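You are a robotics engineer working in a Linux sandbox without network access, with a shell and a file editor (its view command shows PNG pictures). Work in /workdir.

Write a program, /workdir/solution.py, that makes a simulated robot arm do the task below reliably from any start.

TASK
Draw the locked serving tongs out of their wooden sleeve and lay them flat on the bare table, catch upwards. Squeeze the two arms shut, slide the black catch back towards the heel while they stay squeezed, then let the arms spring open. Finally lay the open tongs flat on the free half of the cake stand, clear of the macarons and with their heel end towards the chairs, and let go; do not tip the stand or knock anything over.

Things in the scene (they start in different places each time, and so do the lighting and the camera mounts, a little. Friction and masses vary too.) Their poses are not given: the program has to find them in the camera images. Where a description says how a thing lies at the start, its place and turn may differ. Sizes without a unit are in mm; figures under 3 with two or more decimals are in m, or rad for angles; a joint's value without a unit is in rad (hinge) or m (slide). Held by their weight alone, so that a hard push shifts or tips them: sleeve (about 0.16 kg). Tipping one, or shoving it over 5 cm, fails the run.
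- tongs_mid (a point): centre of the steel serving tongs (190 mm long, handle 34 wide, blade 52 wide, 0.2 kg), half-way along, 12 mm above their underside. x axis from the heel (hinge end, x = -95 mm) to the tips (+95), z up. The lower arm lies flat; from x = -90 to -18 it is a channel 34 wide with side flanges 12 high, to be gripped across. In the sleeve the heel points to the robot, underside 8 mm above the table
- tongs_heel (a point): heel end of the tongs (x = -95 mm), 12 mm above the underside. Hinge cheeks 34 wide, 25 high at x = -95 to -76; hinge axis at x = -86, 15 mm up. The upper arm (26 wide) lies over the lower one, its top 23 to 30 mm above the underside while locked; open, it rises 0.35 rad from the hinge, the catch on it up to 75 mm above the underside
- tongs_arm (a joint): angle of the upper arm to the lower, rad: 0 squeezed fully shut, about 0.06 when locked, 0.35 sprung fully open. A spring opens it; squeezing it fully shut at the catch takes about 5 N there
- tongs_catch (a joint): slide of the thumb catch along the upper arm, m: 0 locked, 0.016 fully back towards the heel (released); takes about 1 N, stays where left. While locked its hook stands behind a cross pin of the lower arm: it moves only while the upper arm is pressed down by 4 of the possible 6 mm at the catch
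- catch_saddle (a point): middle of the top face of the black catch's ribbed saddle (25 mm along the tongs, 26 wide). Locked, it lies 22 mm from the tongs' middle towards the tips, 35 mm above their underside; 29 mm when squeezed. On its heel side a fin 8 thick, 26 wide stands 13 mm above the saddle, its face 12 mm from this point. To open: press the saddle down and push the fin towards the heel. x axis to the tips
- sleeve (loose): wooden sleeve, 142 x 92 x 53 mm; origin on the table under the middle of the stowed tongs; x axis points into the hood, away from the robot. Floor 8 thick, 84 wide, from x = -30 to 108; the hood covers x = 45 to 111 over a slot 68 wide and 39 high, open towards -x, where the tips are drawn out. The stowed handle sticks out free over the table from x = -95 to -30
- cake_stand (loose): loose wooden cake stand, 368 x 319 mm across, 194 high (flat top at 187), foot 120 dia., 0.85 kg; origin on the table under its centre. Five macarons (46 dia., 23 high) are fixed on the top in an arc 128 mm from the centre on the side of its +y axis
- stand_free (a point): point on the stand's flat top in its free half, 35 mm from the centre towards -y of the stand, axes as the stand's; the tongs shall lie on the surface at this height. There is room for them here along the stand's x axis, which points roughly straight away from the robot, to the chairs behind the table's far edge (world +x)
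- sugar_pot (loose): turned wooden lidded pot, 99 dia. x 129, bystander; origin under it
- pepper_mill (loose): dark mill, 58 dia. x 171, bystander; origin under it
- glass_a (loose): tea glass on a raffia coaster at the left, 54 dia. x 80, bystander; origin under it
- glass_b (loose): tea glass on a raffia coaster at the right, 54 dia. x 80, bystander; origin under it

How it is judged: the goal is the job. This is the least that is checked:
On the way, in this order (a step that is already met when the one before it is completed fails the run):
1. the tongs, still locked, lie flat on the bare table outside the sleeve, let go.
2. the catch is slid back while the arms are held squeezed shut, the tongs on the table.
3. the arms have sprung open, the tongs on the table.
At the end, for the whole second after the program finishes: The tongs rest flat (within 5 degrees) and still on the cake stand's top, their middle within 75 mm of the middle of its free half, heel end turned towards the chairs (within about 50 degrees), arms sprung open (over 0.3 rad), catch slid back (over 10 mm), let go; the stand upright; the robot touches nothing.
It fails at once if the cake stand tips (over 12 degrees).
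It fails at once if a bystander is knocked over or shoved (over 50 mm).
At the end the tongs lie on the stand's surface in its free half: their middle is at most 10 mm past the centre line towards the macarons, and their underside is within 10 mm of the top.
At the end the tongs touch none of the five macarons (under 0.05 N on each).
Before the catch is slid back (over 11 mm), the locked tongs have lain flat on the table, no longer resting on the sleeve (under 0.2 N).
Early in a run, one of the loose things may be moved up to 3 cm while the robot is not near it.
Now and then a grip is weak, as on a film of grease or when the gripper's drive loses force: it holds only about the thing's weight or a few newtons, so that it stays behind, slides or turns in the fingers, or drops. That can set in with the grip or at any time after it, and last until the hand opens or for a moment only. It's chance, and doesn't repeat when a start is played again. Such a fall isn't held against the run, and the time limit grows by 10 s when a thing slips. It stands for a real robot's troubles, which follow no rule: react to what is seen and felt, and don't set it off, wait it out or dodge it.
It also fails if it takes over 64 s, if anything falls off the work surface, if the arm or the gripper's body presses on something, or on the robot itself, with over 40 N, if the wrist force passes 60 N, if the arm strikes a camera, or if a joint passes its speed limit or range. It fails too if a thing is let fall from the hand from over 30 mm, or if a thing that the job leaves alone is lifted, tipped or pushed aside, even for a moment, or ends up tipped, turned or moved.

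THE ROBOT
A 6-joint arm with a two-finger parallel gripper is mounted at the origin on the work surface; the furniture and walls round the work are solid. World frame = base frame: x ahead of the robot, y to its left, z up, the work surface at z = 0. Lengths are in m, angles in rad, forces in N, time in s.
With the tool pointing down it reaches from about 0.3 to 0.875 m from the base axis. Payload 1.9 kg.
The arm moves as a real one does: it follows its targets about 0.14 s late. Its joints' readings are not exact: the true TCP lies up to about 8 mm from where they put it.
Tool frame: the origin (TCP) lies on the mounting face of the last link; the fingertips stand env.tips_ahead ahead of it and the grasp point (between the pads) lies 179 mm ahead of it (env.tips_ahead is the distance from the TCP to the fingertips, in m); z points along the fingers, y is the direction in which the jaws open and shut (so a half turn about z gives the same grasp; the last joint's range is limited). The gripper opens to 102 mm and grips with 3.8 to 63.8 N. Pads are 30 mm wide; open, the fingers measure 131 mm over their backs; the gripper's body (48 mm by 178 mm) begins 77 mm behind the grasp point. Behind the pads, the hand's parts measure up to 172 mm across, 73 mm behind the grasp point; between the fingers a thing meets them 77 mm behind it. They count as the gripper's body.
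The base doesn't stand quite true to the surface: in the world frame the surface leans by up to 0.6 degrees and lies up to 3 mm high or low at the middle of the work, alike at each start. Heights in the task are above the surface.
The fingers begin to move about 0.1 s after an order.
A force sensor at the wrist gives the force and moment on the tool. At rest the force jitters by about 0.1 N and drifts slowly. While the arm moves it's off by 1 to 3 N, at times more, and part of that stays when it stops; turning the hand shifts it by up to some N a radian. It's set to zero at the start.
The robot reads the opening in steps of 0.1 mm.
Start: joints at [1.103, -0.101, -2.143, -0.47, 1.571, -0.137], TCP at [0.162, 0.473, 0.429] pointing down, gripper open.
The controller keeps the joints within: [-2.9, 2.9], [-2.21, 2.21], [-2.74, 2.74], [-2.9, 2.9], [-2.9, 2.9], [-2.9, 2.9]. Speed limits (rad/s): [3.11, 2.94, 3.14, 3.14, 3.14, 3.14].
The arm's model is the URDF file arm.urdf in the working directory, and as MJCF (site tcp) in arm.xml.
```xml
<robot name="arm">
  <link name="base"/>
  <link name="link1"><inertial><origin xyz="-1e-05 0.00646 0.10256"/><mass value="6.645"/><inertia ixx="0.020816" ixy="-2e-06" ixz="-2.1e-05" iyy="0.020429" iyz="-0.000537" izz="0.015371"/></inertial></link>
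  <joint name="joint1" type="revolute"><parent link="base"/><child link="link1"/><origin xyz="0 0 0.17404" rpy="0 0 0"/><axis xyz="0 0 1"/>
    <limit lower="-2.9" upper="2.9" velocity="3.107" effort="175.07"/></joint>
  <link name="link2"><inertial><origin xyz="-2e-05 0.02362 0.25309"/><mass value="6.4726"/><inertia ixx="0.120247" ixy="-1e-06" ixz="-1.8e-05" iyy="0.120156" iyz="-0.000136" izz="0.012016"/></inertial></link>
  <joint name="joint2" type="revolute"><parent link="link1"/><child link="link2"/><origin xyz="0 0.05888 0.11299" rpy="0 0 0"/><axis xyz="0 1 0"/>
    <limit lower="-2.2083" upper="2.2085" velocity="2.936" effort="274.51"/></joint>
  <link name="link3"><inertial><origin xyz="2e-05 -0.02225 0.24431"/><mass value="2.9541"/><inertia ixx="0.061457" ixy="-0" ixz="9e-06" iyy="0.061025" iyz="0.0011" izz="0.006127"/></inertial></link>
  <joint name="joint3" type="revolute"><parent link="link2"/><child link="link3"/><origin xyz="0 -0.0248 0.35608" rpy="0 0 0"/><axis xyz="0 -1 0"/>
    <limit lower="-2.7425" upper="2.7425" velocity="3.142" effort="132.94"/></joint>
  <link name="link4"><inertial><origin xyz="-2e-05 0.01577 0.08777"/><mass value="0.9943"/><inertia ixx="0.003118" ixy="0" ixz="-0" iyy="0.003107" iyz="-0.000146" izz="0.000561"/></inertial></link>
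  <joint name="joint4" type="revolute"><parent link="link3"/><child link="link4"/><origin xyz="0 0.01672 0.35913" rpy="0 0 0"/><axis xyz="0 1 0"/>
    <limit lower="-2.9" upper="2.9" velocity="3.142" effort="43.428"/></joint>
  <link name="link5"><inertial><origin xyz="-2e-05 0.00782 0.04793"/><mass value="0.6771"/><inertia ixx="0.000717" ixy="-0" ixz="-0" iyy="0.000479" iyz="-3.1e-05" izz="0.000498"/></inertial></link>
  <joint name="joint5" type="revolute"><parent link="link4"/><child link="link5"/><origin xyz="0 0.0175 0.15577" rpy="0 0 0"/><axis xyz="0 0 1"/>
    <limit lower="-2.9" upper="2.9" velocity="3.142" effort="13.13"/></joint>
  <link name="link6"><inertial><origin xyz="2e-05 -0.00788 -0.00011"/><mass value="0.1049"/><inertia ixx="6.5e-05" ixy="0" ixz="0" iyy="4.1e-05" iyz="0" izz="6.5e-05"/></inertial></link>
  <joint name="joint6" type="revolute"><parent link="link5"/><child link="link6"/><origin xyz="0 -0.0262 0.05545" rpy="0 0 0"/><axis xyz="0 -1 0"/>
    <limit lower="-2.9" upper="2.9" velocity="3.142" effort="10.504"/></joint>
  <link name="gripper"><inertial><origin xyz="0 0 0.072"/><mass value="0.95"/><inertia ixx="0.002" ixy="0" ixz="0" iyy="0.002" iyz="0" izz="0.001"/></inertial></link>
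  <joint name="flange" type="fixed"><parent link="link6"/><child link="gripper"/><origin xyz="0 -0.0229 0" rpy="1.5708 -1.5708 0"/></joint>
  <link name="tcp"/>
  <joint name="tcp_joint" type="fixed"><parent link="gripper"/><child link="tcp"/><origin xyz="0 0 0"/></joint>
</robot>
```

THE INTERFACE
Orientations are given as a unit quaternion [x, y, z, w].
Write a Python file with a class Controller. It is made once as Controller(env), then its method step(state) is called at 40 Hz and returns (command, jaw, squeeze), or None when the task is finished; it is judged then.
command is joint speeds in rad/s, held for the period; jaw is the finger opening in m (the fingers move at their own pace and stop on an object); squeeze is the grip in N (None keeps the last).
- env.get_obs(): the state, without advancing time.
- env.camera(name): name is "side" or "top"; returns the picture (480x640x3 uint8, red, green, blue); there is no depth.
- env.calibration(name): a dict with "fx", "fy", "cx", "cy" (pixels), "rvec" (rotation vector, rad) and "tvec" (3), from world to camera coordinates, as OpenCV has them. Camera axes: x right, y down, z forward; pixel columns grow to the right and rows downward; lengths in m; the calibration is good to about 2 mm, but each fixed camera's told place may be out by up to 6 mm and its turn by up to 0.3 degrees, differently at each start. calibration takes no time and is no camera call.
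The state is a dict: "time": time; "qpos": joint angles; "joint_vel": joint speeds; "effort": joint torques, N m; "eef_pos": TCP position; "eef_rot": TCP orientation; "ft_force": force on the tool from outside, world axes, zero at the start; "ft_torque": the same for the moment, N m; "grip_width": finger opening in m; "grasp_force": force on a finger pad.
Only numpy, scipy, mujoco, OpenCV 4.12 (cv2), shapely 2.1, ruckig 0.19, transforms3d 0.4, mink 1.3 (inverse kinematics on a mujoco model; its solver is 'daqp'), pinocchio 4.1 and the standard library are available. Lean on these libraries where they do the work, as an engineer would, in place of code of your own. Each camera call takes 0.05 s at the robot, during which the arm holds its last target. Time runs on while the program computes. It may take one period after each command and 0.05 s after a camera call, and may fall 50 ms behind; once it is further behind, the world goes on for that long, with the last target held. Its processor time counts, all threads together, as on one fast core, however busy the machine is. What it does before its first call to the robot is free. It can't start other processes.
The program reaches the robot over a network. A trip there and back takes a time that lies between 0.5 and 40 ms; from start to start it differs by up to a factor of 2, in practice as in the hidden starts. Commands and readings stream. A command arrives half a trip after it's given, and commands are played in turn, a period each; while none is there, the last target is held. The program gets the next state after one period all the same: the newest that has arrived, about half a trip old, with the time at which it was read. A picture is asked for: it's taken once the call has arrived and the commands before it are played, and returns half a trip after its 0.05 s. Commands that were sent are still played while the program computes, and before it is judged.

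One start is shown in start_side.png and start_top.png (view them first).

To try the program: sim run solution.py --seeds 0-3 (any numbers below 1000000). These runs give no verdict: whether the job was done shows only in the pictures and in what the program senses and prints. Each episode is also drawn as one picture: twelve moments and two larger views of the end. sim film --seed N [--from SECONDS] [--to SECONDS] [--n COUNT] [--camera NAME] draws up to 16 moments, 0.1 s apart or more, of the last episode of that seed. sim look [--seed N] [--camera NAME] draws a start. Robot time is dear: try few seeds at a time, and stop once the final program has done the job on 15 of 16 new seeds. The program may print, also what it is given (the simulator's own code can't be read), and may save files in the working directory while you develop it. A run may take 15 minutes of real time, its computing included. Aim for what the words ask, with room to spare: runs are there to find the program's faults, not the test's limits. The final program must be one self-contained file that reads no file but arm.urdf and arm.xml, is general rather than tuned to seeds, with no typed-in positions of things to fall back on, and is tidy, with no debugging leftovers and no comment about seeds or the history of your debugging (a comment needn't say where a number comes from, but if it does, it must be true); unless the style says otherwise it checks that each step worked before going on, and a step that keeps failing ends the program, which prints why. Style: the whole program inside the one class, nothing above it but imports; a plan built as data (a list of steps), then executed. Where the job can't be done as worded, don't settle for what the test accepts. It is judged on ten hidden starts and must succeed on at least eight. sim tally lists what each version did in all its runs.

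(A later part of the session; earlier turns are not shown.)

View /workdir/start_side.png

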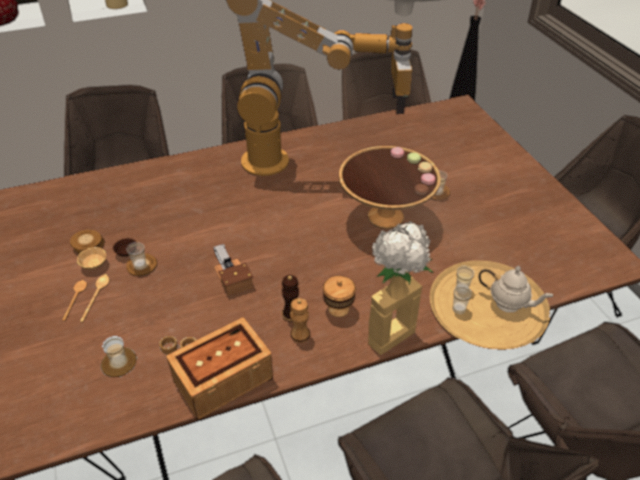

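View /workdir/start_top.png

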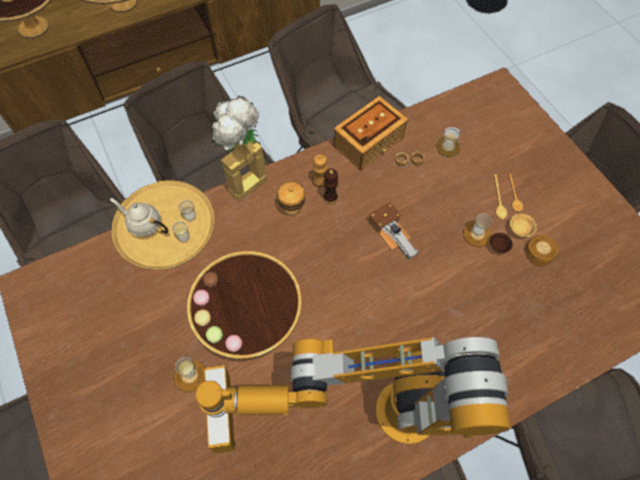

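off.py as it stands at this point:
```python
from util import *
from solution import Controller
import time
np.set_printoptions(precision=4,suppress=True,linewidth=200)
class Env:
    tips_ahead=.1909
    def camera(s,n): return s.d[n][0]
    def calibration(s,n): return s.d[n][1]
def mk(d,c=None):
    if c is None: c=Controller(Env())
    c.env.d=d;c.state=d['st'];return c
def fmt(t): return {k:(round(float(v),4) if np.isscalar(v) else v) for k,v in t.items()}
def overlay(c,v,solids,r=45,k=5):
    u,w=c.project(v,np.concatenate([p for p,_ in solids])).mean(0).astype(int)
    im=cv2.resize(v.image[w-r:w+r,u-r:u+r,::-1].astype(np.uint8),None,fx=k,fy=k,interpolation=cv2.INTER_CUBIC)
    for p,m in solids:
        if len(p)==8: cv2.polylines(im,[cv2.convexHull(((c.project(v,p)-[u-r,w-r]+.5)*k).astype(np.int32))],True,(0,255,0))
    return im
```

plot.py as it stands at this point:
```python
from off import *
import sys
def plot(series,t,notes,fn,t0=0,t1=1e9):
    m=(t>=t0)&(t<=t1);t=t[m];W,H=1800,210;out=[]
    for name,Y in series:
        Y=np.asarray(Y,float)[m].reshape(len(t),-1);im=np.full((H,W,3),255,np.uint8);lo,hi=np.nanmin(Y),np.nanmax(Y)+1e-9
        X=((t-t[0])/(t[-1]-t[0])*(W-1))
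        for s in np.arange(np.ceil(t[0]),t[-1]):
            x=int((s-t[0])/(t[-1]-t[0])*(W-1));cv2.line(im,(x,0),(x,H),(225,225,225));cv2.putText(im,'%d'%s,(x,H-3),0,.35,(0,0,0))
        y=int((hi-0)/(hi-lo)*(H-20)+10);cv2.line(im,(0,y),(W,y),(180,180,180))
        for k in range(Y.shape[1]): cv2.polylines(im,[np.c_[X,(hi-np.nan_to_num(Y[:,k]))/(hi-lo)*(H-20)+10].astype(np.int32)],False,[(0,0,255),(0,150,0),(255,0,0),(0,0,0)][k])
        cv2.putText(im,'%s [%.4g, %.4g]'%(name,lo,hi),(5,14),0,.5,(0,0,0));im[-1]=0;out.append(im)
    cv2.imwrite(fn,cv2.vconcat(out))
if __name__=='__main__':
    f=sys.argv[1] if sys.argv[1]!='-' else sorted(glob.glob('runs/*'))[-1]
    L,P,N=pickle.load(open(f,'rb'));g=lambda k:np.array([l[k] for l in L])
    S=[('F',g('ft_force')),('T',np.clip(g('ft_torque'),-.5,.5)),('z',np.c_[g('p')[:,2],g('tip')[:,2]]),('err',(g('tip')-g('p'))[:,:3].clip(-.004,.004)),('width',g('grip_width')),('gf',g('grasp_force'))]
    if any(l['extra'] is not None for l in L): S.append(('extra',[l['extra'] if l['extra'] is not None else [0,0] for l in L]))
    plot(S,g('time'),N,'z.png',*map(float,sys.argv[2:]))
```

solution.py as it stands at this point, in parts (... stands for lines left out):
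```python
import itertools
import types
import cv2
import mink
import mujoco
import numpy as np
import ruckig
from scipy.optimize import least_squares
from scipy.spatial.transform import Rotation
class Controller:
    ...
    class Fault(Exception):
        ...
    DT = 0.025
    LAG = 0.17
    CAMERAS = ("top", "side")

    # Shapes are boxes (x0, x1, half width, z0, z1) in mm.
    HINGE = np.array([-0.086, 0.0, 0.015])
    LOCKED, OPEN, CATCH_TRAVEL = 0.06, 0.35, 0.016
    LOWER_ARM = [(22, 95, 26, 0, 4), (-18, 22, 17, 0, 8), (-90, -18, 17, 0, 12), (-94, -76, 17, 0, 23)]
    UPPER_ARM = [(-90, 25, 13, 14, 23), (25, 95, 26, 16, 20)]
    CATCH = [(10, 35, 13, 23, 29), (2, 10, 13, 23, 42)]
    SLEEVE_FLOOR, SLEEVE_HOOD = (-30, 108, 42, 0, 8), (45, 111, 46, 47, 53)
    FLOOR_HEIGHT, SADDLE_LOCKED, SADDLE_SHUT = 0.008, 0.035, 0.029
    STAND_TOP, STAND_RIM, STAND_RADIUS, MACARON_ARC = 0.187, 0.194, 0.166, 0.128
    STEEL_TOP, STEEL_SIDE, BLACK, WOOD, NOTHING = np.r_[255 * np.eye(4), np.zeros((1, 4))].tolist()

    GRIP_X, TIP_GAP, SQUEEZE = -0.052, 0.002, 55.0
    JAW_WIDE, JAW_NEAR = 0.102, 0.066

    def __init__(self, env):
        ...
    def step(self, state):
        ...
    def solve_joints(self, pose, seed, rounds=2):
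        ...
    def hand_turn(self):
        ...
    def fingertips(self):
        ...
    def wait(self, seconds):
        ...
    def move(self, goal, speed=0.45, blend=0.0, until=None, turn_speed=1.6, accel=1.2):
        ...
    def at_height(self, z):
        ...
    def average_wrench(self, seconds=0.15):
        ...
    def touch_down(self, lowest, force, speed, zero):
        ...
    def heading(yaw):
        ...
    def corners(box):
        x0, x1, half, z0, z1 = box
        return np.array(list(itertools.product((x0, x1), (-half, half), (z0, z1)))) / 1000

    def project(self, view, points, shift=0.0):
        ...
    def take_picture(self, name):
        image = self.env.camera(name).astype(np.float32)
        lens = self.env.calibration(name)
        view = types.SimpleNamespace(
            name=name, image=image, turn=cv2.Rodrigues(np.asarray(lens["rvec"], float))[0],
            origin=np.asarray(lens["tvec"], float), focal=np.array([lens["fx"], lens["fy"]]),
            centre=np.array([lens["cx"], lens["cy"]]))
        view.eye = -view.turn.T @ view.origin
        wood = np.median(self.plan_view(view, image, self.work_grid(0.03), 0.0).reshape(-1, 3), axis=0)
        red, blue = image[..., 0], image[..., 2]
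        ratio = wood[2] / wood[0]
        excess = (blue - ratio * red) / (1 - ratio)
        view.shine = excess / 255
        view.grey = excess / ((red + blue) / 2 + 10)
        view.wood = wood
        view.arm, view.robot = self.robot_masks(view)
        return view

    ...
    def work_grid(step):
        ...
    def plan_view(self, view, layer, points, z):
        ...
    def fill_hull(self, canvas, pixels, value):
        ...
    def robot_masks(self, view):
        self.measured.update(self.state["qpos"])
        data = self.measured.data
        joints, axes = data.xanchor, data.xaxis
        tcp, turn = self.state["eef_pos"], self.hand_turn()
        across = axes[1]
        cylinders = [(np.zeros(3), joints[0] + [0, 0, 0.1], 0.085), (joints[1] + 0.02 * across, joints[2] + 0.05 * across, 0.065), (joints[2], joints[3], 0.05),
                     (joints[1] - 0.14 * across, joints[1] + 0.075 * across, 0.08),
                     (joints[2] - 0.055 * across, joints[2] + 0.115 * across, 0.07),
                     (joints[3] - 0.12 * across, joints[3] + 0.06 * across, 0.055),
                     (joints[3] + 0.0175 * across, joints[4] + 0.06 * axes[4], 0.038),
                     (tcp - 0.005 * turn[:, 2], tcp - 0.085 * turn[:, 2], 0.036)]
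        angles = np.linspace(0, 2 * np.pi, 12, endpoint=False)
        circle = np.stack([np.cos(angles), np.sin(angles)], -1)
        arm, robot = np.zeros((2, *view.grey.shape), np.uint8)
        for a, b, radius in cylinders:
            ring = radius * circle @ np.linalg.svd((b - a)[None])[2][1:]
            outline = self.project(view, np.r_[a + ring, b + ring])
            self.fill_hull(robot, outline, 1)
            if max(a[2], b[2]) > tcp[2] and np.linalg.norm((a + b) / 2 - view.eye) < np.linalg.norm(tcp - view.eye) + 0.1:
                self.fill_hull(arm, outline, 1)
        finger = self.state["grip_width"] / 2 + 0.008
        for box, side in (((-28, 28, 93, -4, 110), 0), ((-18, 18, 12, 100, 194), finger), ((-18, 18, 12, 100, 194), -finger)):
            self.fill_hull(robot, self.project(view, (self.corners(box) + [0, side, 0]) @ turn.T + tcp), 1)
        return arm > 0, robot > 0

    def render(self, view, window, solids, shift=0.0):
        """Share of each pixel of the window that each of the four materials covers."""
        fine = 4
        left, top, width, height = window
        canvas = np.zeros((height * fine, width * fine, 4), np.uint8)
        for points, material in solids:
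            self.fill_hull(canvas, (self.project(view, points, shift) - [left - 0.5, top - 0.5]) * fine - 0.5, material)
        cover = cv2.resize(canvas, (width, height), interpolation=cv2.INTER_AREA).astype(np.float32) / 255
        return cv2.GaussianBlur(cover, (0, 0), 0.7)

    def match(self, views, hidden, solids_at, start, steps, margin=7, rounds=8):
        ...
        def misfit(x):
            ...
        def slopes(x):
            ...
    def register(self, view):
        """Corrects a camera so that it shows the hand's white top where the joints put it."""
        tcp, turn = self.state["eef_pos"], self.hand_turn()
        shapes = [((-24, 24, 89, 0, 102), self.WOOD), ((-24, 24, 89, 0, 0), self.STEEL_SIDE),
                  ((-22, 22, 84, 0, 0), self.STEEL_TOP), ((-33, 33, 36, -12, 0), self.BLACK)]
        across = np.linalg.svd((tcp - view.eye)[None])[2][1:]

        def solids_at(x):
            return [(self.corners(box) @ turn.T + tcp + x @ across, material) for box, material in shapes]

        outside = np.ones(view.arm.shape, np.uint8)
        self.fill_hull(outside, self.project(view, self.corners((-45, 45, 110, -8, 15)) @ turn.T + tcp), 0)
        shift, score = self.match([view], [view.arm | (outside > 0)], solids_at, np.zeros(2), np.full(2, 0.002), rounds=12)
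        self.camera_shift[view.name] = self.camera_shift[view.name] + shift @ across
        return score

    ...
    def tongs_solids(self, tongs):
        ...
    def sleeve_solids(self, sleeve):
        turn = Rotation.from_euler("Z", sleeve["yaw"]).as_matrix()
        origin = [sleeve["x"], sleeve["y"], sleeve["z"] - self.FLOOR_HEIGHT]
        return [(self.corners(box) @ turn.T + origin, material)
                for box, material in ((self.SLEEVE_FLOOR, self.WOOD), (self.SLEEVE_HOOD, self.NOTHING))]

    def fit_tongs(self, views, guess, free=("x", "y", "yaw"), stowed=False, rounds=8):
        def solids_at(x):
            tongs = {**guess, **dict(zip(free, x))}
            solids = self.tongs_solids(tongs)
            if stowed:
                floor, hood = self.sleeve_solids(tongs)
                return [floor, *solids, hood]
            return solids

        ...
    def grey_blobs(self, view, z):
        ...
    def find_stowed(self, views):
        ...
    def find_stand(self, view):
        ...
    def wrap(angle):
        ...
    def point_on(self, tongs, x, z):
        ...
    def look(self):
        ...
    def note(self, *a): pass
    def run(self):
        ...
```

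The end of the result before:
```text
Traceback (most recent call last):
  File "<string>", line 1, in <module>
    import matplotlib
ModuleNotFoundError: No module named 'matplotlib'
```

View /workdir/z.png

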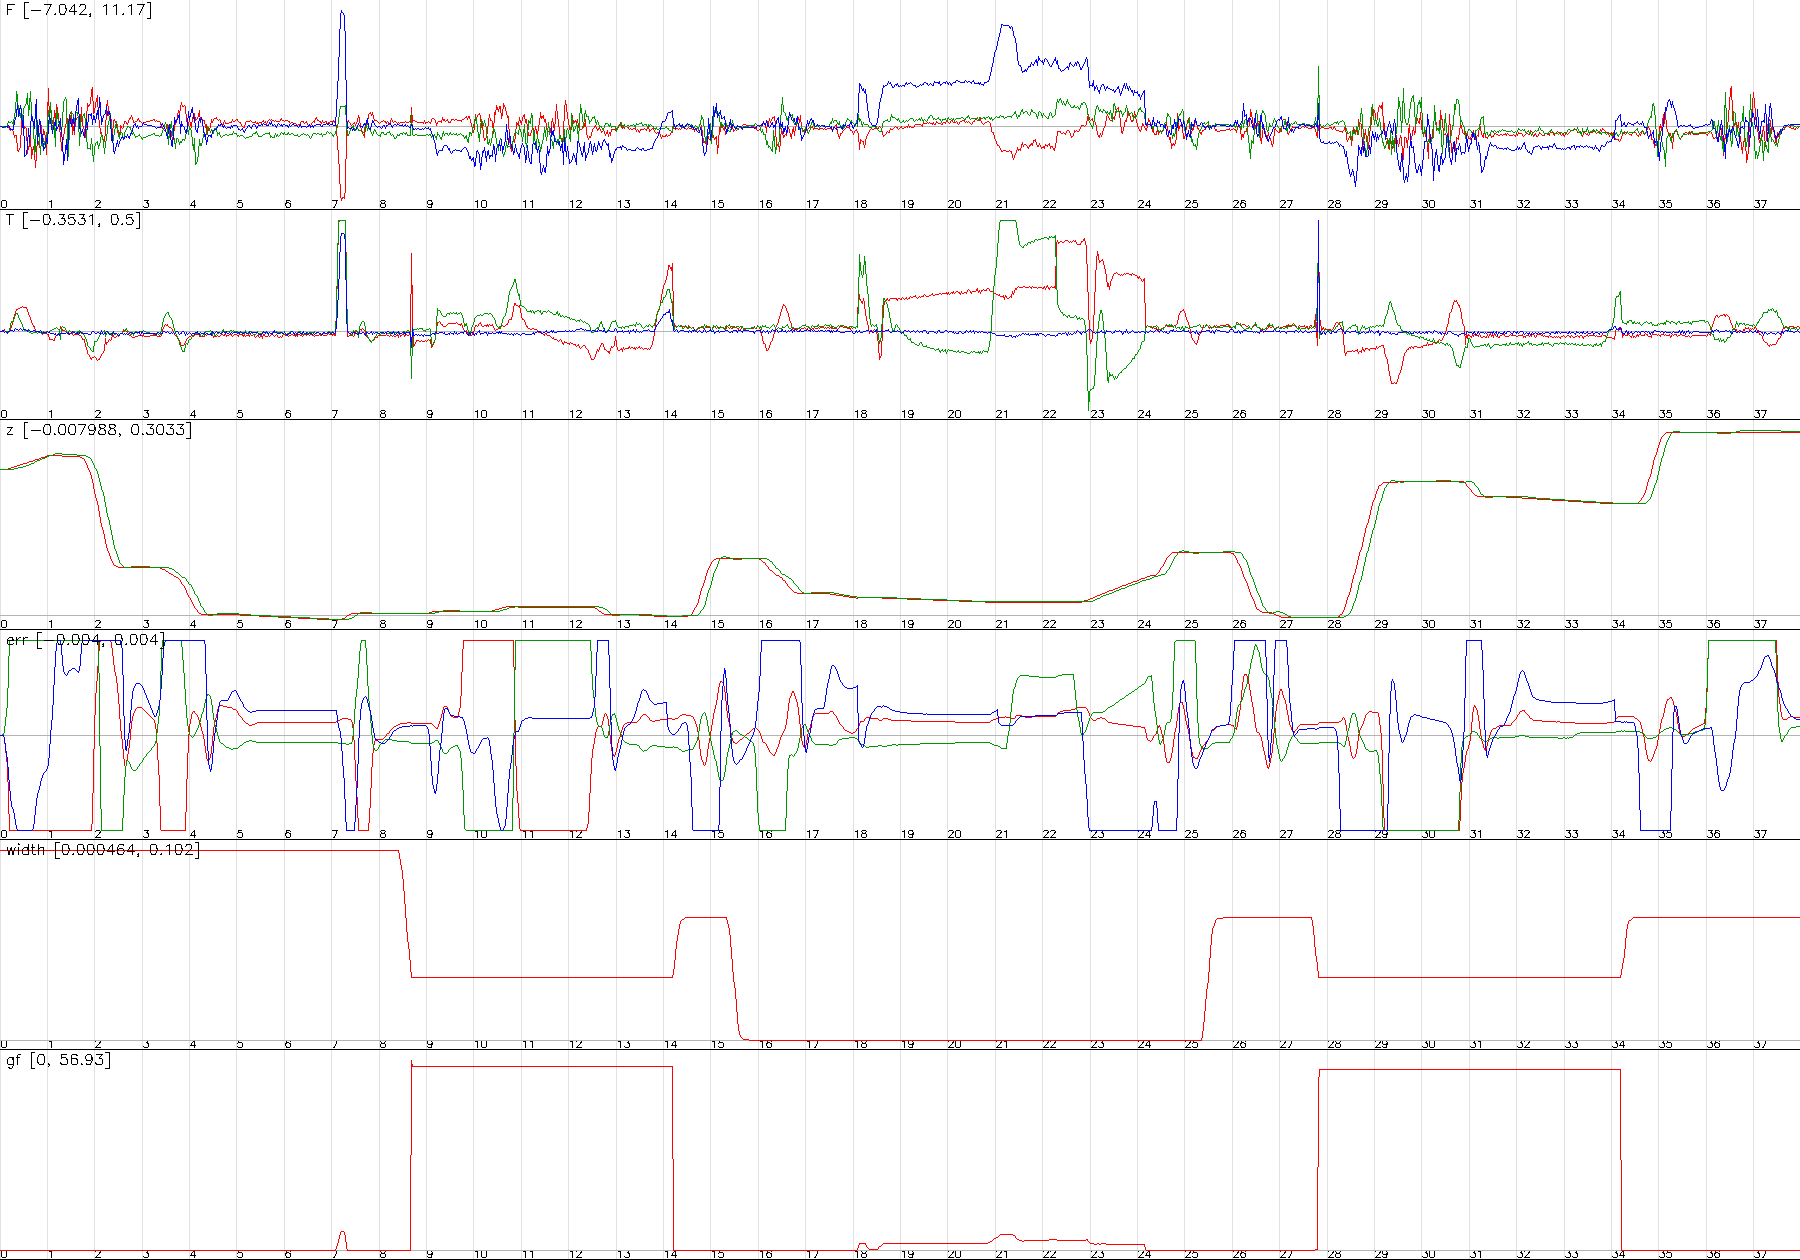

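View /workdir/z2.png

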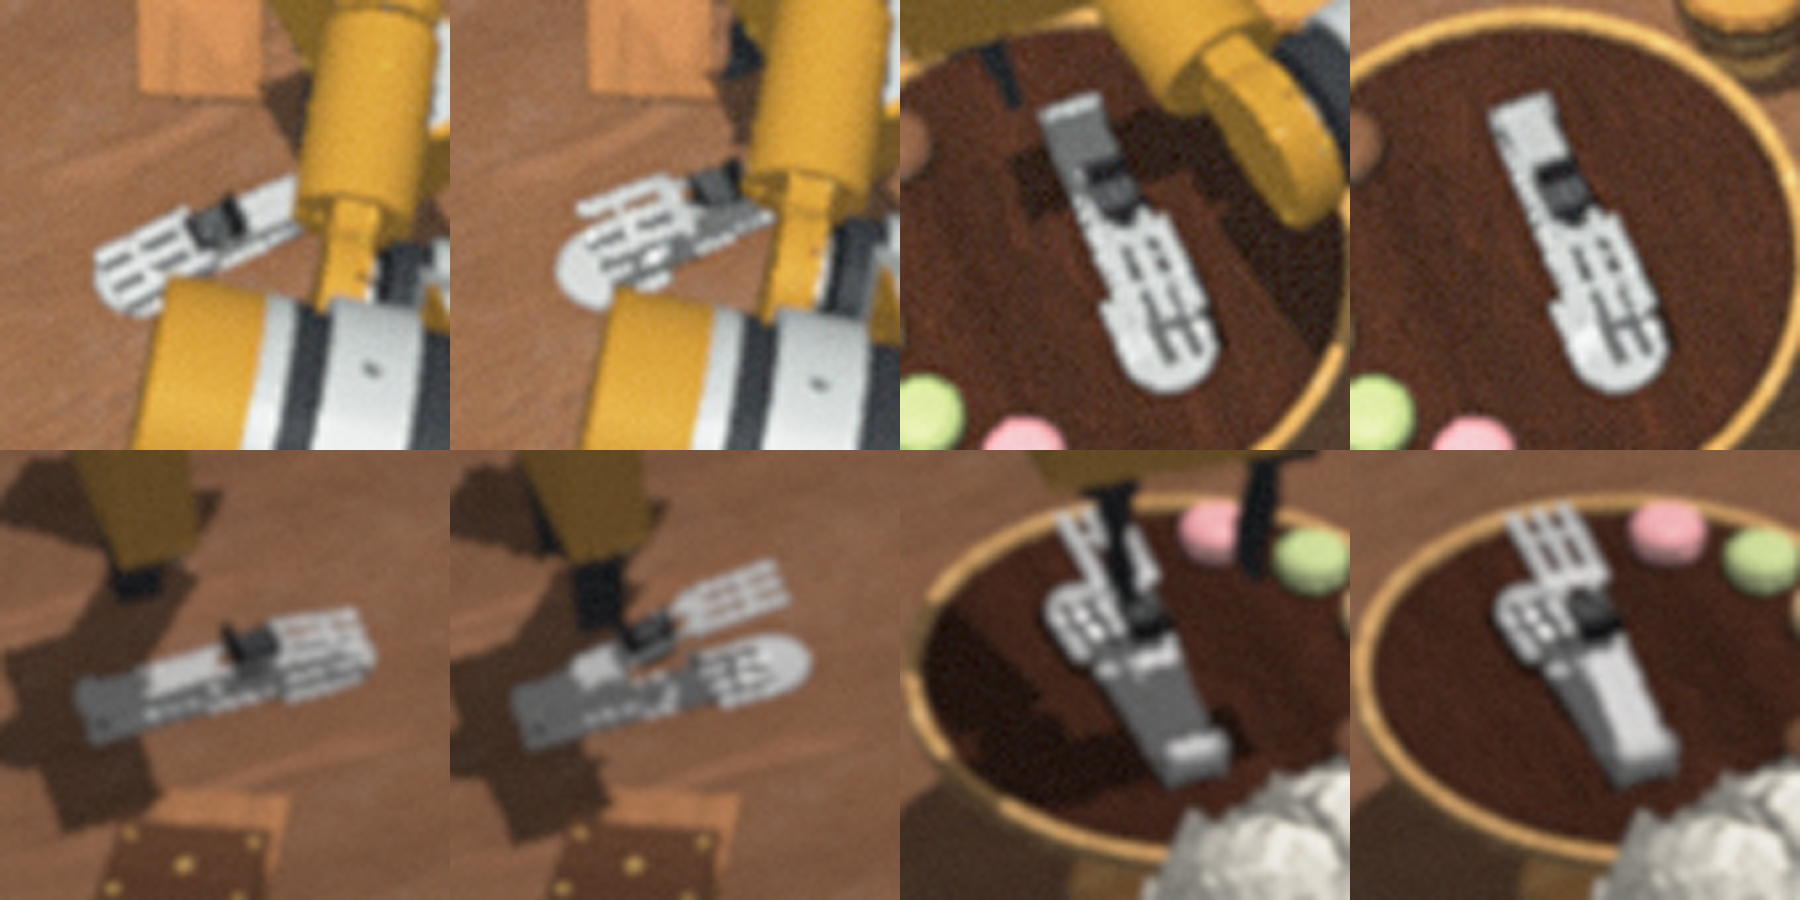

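```bash
cd /workdir; python - <<'E'
s=open('solution.py').read()
s=s.replace('''        x0, x1, half, z0, z1 = box
        return np.array(list(itertools.product((x0, x1), (-half, half), (z0, z1)))) / 1000''','''        x0, x1, y0, y1, z0, z1 = box
        return np.array(list(itertools.product((x0, x1), (y0, y1), (z0, z1)))) / 1000''')
s=s.replace("(-28, 28, 93, -4, 110)","(-28, 28, -93, 93, -4, 110)").replace("(-18, 18, 12, 100, 194)","(-18, 18, -12, 12, 100, 194)").replace("(-45, 45, 110, -8, 15)","(-45, 45, -110, 110, -8, 15)")
a=s.index("        shapes = [((-24");b=s.index("        across = np.linalg.svd((tcp")
s=s[:a]+s[b:].replace("for box, material in shapes]","for box, material in self.HAND]")
a=s.index("    LOWER_ARM =");b=s.index("    FLOOR_HEIGHT")
s=s[:a]+'''    LOWER_ARM = []
'''+s[b:]
s=s.replace('''        return [(self.corners(box) @ turn.T + origin, material)
                for box, material in ((self.SLEEVE_FLOOR, self.WOOD), (self.SLEEVE_HOOD, self.NOTHING))]''','''        return [(self.corners(box) @ turn.T + origin, material) for box, material in self.SLEEVE]''')
s=s.replace("floor, hood = self","floor, *hood = self").replace("[floor, *solids, hood]","[floor, *solids, *hood]")
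s=s.replace("(0, 0), 0.7)","(0, 0), self.BLUR[view.name])").replace("excess / 255","excess / 500")
open('solution.py','w').write(s)
E
cat > opt.py <<'E'
from off import *
C=Controller
def setp(p):
    g=p.get
    C.LOWER_ARM=[(g('bx'),g('bt'),-26,26,0,g('bz')),(g('bt'),95,-g('tw'),g('tw'),0,g('bz')),(-18,g('bx'),-g('sw'),g('sw'),0,g('sz')),(-90,-18,-17,17,0,12),(g('hx'),-76,-17,17,0,g('hz'))]
    C.UPPER_ARM=[(-90,g('ux'),-13,13,g('uz'),23),(g('ux'),g('ut'),-g('uw'),g('uw'),g('ub')-2,g('ub'))]
    C.CATCH=[(10,35,-13,13,23,29),(2,10,-13,13,23,42)]
    C.SLEEVE=[((-30,108,-42,42,0,8),C.WOOD),((45,111,-46,46,47,53),C.NOTHING),((108,111,-46,46,0,53),C.NOTHING),((45,111,34,46,0,53),C.NOTHING),((45,111,-46,-34,0,53),C.NOTHING)]
    C.BLUR=dict(top=g('b1'),side=g('b2'))
p=dict(bx=22,bt=82,bz=3,tw=17,sw=16,sz=6,hx=-95,hz=24,ux=35,uz=14,ut=88,uw=22,ub=21,b1=.7,b2=.8)
if __name__=='__main__':
  setp(p);cases=[]
  for d in load()[:6]:
    c=mk(d);V=[c.take_picture(n) for n in c.CAMERAS];t=c.find_stowed(V)
    for v in V: cases.append([c,v,c.fit_tongs([v],t,stowed=True,rounds=12),True,1])
  L,P,N=pickle.load(open(sorted(glob.glob('runs/*'))[-1],'rb'))
  b=dict(pitch=0,roll=0)
  G=[dict(b,x=.42,y=-.2,z=-.007,yaw=1.57,arm=.06,catch=0),dict(b,x=.42,y=-.212,z=-.007,yaw=1.57,arm=.35,catch=.016)]+[dict(b,x=.597,y=.184,z=.183,yaw=3.13,arm=.35,catch=.016)]*2
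  for i,q in enumerate(P[3:]):
    c=mk(q);c.camera_shift=P[3]['shift'];v=c.take_picture(q['name']);cases.append([c,v,c.fit_tongs([v],G[i//2],rounds=12),False,2])
  def ev(refit=False):
    s=0
    for k in cases:
        u=k[0].fit_tongs([k[1]],k[2],stowed=k[3],rounds=3);s+=(1-u['score'])*k[4]
        if refit:k[2]=u
    return s
  best=ev(True);print(best)
  for it,sc in enumerate((4,2,2,1)):
    for k in p:
        for sg in(1,-1):
            ok=False
            while True:
                q=dict(p);q[k]+=sg*sc*(.05 if k in('b1','b2') else 1)
                if q[k]<=0 and k!='hx':break
                setp(q);e=ev()
                if e<best-1e-3:best=e;p=q;ok=True
                else:break
            if ok:break
    setp(p);best=ev(True);print(best,p,flush=True)
  for k in cases: print(k[1].name,fmt(k[2]))
E
time python opt.py
cat > t6.py <<'E'
from off import *
from plot import plot
import mujoco
from scipy.spatial.transform import Rotation as Rot
L,P,N=pickle.load(open(sorted(glob.glob('runs/*'))[-1],'rb'));g=lambda k:np.array([l[k] for l in L]);t=g('time')
m=mujoco.MjModel.from_xml_path('arm.xml');d=mujoco.MjData(m);V=[]
for l in L:
    d.qpos[:]=l['qpos'];mujoco.mj_forward(m,d);J=np.zeros((3,6));K=J.copy();mujoco.mj_jacSite(m,d,J,K,0);V.append(J@l['joint_vel'])
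V=np.array(V);A=np.r_[[np.zeros(3)],np.diff(V,axis=0)/np.maximum(np.diff(t),.02)[:,None]]
X=np.cross([0,0,1],A);T=g('ft_torque')
for lo,hi in((0,4),(10,13),(28.6,33)):
    k=(t>lo)&(t<hi);R=Rot.from_quat(g('eef_rot')).as_matrix()
    B=np.stack([X[k,:2].ravel(),np.roll(X,1,0)[k,:2].ravel(),R[k,:2,1].ravel(),R[k,:2,0].ravel()],1);w=np.linalg.lstsq(B,T[k,:2].ravel(),rcond=None)[0];print(w,np.std(B@w-T[k,:2].ravel()))
res=np.einsum('nij,ni->nj',R,T-.1*X)
plot([('res',res[:,:2].clip(-.15,.15)),('F',g('ft_force')[:,2]),('w',g('grip_width').clip(.033,.035))],t,N,'z.png',8,35)
for l in L:
    if 20.6<l['time']<24.3 and round(l['time']*40)%3==0:print('%.2f'%l['time'],l['p'],l['tip'],l['ft_force'].round(1),l['ft_torque'].round(2))
E
python t6.py
```

View /workdir/z.png

```text
2.647612765270392
2.1616195653197545 {'bx': 26, 'bt': 86, 'bz': 7, 'tw': 17, 'sw': 16, 'sz': 6, 'hx': -91, 'hz': 24, 'ux': 27, 'uz': 18, 'ut': 92, 'uw': 22, 'ub': 21, 'b1': 0.8999999999999999, 'b2': 1.0}
2.2222641320918357 {'bx': 26, 'bt': 86, 'bz': 7, 'tw': 17, 'sw': 16, 'sz': 6, 'hx': -91, 'hz': 24, 'ux': 27, 'uz': 18, 'ut': 92, 'uw': 22, 'ub': 21, 'b1': 0.8999999999999999, 'b2': 1.0}
2.123734700590931 {'bx': 30, 'bt': 86, 'bz': 9, 'tw': 17, 'sw': 18, 'sz': 6, 'hx': -91, 'hz': 24, 'ux': 25, 'uz': 18, 'ut': 92, 'uw': 22, 'ub': 21, 'b1': 0.8999999999999999, 'b2': 1.0}
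2.1034342105184054 {'bx': 31, 'bt': 86, 'bz': 9, 'tw': 17, 'sw': 18, 'sz': 6, 'hx': -90, 'hz': 25, 'ux': 25, 'uz': 18, 'ut': 92, 'uw': 22, 'ub': 21, 'b1': 0.8999999999999999, 'b2': 1.0}
top {'x': 0.6405, 'y': -0.2789, 'z': 0.008, 'yaw': 0.0485, 'pitch': 0.0, 'roll': 0.0, 'arm': 0.06, 'catch': 0.0, 'score': 0.9443}
side {'x': 0.6546, 'y': -0.2788, 'z': 0.008, 'yaw': 0.0184, 'pitch': 0.0, 'roll': 0.0, 'arm': 0.06, 'catch': 0.0, 'score': 0.9259}
top {'x': 0.5466, 'y': -0.244, 'z': 0.008, 'yaw': -0.4945, 'pitch': 0.0, 'roll': 0.0, 'arm': 0.06, 'catch': 0.0, 'score': 0.9616}
side {'x': 0.5422, 'y': -0.2373, 'z': 0.008, 'yaw': -0.4685, 'pitch': 0.0, 'roll': 0.0, 'arm': 0.06, 'catch': 0.0, 'score': 0.936}
top {'x': 0.5519, 'y': -0.2727, 'z': 0.008, 'yaw': 0.2528, 'pitch': 0.0, 'roll': 0.0, 'arm': 0.06, 'catch': 0.0, 'score': 0.9401}
side {'x': 0.5638, 'y': -0.2856, 'z': 0.008, 'yaw': 0.2317, 'pitch': 0.0, 'roll': 0.0, 'arm': 0.06, 'catch': 0.0, 'score': 0.9327}
top {'x': 0.5996, 'y': -0.3466, 'z': 0.008, 'yaw': 0.2819, 'pitch': 0.0, 'roll': 0.0, 'arm': 0.06, 'catch': 0.0, 'score': 0.943}
side {'x': 0.6093, 'y': -0.3436, 'z': 0.008, 'yaw': 0.2337, 'pitch': 0.0, 'roll': 0.0, 'arm': 0.06, 'catch': 0.0, 'score': 0.9353}
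top {'x': 0.4959, 'y': -0.1441, 'z': 0.008, 'yaw': -0.1711, 'pitch': 0.0, 'roll': 0.0, 'arm': 0.06, 'catch': 0.0, 'score': 0.948}
side {'x': 0.5016, 'y': -0.1475, 'z': 0.008, 'yaw': -0.1872, 'pitch': 0.0, 'roll': 0.0, 'arm': 0.06, 'catch': 0.0, 'score': 0.9205}
top {'x': 0.6545, 'y': -0.1631, 'z': 0.008, 'yaw': -0.2386, 'pitch': 0.0, 'roll': 0.0, 'arm': 0.06, 'catch': 0.0, 'score': 0.9502}
side {'x': 0.663, 'y': -0.1541, 'z': 0.008, 'yaw': -0.2372, 'pitch': 0.0, 'roll': 0.0, 'arm': 0.06, 'catch': 0.0, 'score': 0.9273}
top {'pitch': 0.0, 'roll': 0.0, 'x': 0.4229, 'y': -0.1993, 'z': -0.007, 'yaw': 1.6003, 'arm': 0.06, 'catch': 0.0, 'score': 0.8521}
side {'pitch': 0.0, 'roll': 0.0, 'x': 0.4231, 'y': -0.2063, 'z': -0.007, 'yaw': 1.5638, 'arm': 0.06, 'catch': 0.0, 'score': 0.9513}
top {'pitch': 0.0, 'roll': 0.0, 'x': 0.4233, 'y': -0.2101, 'z': -0.007, 'yaw': 1.5669, 'arm': 0.35, 'catch': 0.016, 'score': 0.8892}
side {'pitch': 0.0, 'roll': 0.0, 'x': 0.426, 'y': -0.2144, 'z': -0.007, 'yaw': 1.5515, 'arm': 0.35, 'catch': 0.016, 'score': 0.9274}
top {'pitch': 0.0, 'roll': 0.0, 'x': 0.5976, 'y': 0.1848, 'z': 0.183, 'yaw': 3.1033, 'arm': 0.35, 'catch': 0.016, 'score': 0.9314}
side {'pitch': 0.0, 'roll': 0.0, 'x': 0.5997, 'y': 0.1839, 'z': 0.183, 'yaw': 3.132, 'arm': 0.35, 'catch': 0.016, 'score': 0.9083}
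top {'pitch': 0.0, 'roll': 0.0, 'x': 0.5977, 'y': 0.1849, 'z': 0.183, 'yaw': 3.1052, 'arm': 0.35, 'catch': 0.016, 'score': 0.9462}
side {'pitch': 0.0, 'roll': 0.0, 'x': 0.6011, 'y': 0.1839, 'z': 0.183, 'yaw': 3.137, 'arm': 0.35, 'catch': 0.016, 'score': 0.9099}
[ 0.1311 -0.0417  0.008  -0.0107] 0.008504332568737153
[ 0.15   -0.0184 -0.0811  0.0064] 0.014627623248712598
[ 0.163  -0.0286 -0.0654  0.0191] 0.007906218547723255
20.62 [ 0.4239 -0.172   0.022   1.6157] [ 0.4244 -0.1723  0.0228  1.6157] [0.6 0.9 4.1] [ 0.19 -0.1  -0.  ]
20.69 [ 0.4239 -0.172   0.0218  1.6157] [ 0.4244 -0.1723  0.0226  1.6158] [0.8 0.9 4.2] [ 0.17 -0.09 -0.  ]
20.77 [ 0.4239 -0.172   0.0215  1.6157] [ 0.4244 -0.1723  0.0224  1.6158] [0.3 0.9 4.2] [ 0.18 -0.09 -0.  ]
20.84 [ 0.4239 -0.172   0.0213  1.6157] [ 0.4244 -0.1723  0.0222  1.6158] [0.5 0.8 4.4] [ 0.19 -0.09 -0.01]
20.92 [ 0.4239 -0.172   0.0211  1.6157] [ 0.4245 -0.1723  0.022   1.6158] [-0.4  0.9  5.4] [ 0.18  0.04 -0.01]
20.99 [ 0.4239 -0.172   0.0209  1.6157] [ 0.4246 -0.1724  0.0219  1.6158] [-1.1  0.8  7. ] [ 0.17  0.24 -0.01]
21.07 [ 0.4239 -0.172   0.0212  1.6157] [ 0.4246 -0.1725  0.0217  1.6157] [-1.8  0.8  8.3] [ 0.16  0.43 -0.02]
21.14 [ 0.4239 -0.172   0.0212  1.6157] [ 0.4247 -0.1725  0.0216  1.6157] [-2.4  1.   9.7] [ 0.15  0.52 -0.02]
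21.22 [ 0.4239 -0.172   0.0212  1.6157] [ 0.4247 -0.1725  0.0216  1.6157] [-2.3  0.8  9.7] [ 0.16  0.54 -0.02]
21.29 [ 0.4239 -0.1728  0.0212  1.6157] [ 0.4247 -0.1725  0.0216  1.6157] [-2.2  0.9  9.6] [ 0.15  0.53 -0.02]
21.37 [ 0.424  -0.1741  0.0212  1.6157] [ 0.4247 -0.1726  0.0216  1.6159] [-2.8  1.1  9.5] [ 0.18  0.61 -0.03]
21.44 [ 0.4241 -0.1754  0.0212  1.6157] [ 0.4249 -0.1731  0.0218  1.6165] [-2.5  1.1  7.7] [ 0.19  0.48 -0.02]
21.52 [ 0.4241 -0.1767  0.0212  1.6157] [ 0.4249 -0.1742  0.022   1.6166] [-2.2  1.   5.8] [ 0.2   0.4  -0.01]
21.59 [ 0.4242 -0.178   0.0212  1.6157] [ 0.425  -0.1755  0.022   1.6165] [-1.9  1.2  5.3] [ 0.2   0.38 -0.01]
21.67 [ 0.4242 -0.1793  0.0212  1.6157] [ 0.425  -0.1768  0.0219  1.6164] [-1.8  1.4  5.3] [ 0.2   0.39 -0.01]
21.74 [ 0.4243 -0.1805  0.0211  1.6157] [ 0.425  -0.1781  0.0219  1.6164] [-1.9  1.1  5.7] [ 0.2   0.39 -0.01]
21.82 [ 0.4243 -0.1818  0.0211  1.6157] [ 0.4251 -0.1794  0.0219  1.6164] [-1.3  1.3  5.8] [ 0.2   0.4  -0.01]
21.89 [ 0.4244 -0.1831  0.0211  1.6157] [ 0.4252 -0.1807  0.0219  1.6164] [-1.9  0.7  5.9] [ 0.19  0.41 -0.01]
21.97 [ 0.4245 -0.1844  0.0211  1.6157] [ 0.4252 -0.182   0.0219  1.6163] [-2.1  1.3  6.2] [ 0.19  0.42 -0.01]
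22.04 [ 0.4245 -0.1857  0.021   1.6157] [ 0.4253 -0.1832  0.0219  1.6163] [-2.1  1.1  6.3] [ 0.2   0.42 -0.02]
22.12 [ 0.4246 -0.187   0.021   1.6157] [ 0.4254 -0.1845  0.0218  1.6163] [-1.7  0.8  6. ] [ 0.19  0.41 -0.02]
22.19 [ 0.4246 -0.1882  0.021   1.6157] [ 0.4254 -0.1858  0.0218  1.6163] [-1.9  1.3  5.8] [ 0.2   0.43 -0.02]
22.27 [ 0.4247 -0.1895  0.021   1.6157] [ 0.4255 -0.1871  0.0218  1.6163] [-1.9  1.1  6.6] [ 0.19  0.43 -0.02]
22.34 [ 0.4248 -0.1908  0.021   1.6157] [ 0.4257 -0.1883  0.0219  1.6164] [-0.4  2.3  5.6] [ 0.39  0.11 -0.01]
22.42 [ 0.4248 -0.1921  0.0209  1.6157] [ 0.4258 -0.1896  0.0219  1.6166] [-0.6  2.1  5.4] [ 0.4   0.08 -0.01]
22.49 [ 0.4249 -0.1934  0.0209  1.6157] [ 0.4259 -0.1908  0.0218  1.6166] [-0.7  2.   5.5] [ 0.41  0.07 -0.01]
22.57 [ 0.4249 -0.1947  0.0209  1.6157] [ 0.426  -0.1921  0.0218  1.6167] [-0.5  2.1  6. ] [ 0.4   0.07 -0.02]
22.64 [ 0.425  -0.196   0.0209  1.6157] [ 0.426  -0.1934  0.0218  1.6167] [-0.9  1.8  5.8] [ 0.41  0.06 -0.01]
22.72 [ 0.425  -0.196   0.0208  1.6157] [ 0.4261 -0.1947  0.0218  1.6167] [-0.3  1.9  5.8] [ 0.39  0.07 -0.  ]
22.79 [ 0.425  -0.196   0.0208  1.6157] [ 0.4262 -0.1957  0.0218  1.6164] [-0.2  1.8  5.5] [ 0.39  0.05 -0.01]
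22.87 [ 0.425  -0.1962  0.0224  1.6157] [ 0.4262 -0.1962  0.0218  1.6163] [0.1 2.3 5.9] [ 0.41  0.05 -0.  ]
22.94 [ 0.425  -0.1966  0.0248  1.6157] [ 0.4261 -0.1962  0.0217  1.6165] [0.8 1.6 6.4] [ 0.23 -0.18  0.  ]
23.02 [ 0.425  -0.197   0.0272  1.6157] [ 0.4258 -0.1962  0.0223  1.6166] [0.6 0.3 4. ] [-0.05 -0.26  0.01]
23.09 [ 0.4251 -0.1975  0.0295  1.6157] [ 0.4257 -0.1965  0.0243  1.6165] [0.5 0.7 3.4] [ 0.12 -0.23 -0.01]
23.17 [ 0.4251 -0.198   0.0319  1.6157] [ 0.4258 -0.1971  0.0271  1.6163] [-0.8  2.1  3.7] [ 0.36 -0.01 -0.01]
23.24 [ 0.4251 -0.1986  0.0342  1.6157] [ 0.4258 -0.1977  0.0298  1.6162] [-1.   1.5  3.9] [0.32 0.09 0.01]
23.32 [ 0.4251 -0.1993  0.0365  1.6157] [ 0.4258 -0.1983  0.0322  1.616 ] [0.1 1.4 3.5] [ 0.27 -0.05 -0.01]
23.39 [ 0.4252 -0.2     0.0388  1.6157] [ 0.4257 -0.1989  0.0345  1.6159] [1.  1.2 3.6] [ 0.21 -0.23 -0.  ]
23.47 [ 0.4252 -0.2008  0.0411  1.6157] [ 0.4257 -0.1995  0.0368  1.6158] [0.7 0.4 3.4] [ 0.24 -0.19 -0.01]
23.54 [ 0.4252 -0.2016  0.0434  1.6157] [ 0.4257 -0.2002  0.0391  1.6158] [1.2 1.8 3.4] [ 0.26 -0.2   0.  ]
23.62 [ 0.4253 -0.2024  0.0456  1.6157] [ 0.4257 -0.201   0.0413  1.6158] [1.2 1.2 3.5] [ 0.26 -0.19  0.  ]
23.69 [ 0.4253 -0.2033  0.0479  1.6157] [ 0.4258 -0.2018  0.0436  1.6158] [-0.7  1.   3.5] [ 0.25 -0.17 -0.01]
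23.77 [ 0.4254 -0.2043  0.0501  1.6157] [ 0.4258 -0.2027  0.0458  1.6157] [0.4 2.  4.1] [ 0.26 -0.16  0.01]
23.84 [ 0.4254 -0.2053  0.0523  1.6157] [ 0.4258 -0.2036  0.0481  1.6157] [1.1 1.3 3.8] [ 0.26 -0.15 -0.01]
23.92 [ 0.4255 -0.2064  0.0544  1.6157] [ 0.4258 -0.2045  0.0503  1.6157] [0.8 0.6 3. ] [ 0.25 -0.12  0.  ]
23.99 [ 0.4255 -0.2075  0.0566  1.6157] [ 0.4259 -0.2055  0.0524  1.6157] [0.1 1.1 3.3] [ 0.25 -0.1  -0.  ]
24.07 [ 0.4256 -0.2087  0.0587  1.6157] [ 0.4259 -0.2066  0.0546  1.6157] [-0.5  1.8  2.6] [ 0.24 -0.08 -0.  ]
24.14 [ 0.4256 -0.2099  0.0608  1.6157] [ 0.4259 -0.2077  0.0567  1.6157] [0.  1.3 3.5] [ 0.24 -0.04 -0.01]
24.22 [ 0.4257 -0.2111  0.0628  1.6157] [ 0.4255 -0.2087  0.0584  1.6156] [0.1 0.4 0.4] [ 0.03  0.02 -0.  ]
24.29 [ 0.4257 -0.2124  0.0649  1.6157] [ 0.4255 -0.2099  0.0604  1.6155] [ 0.2  0.  -0.2] [ 0.02  0.02 -0.  ]

real	0m45.888s
user	0m46.179s
sys	0m0.172s
```

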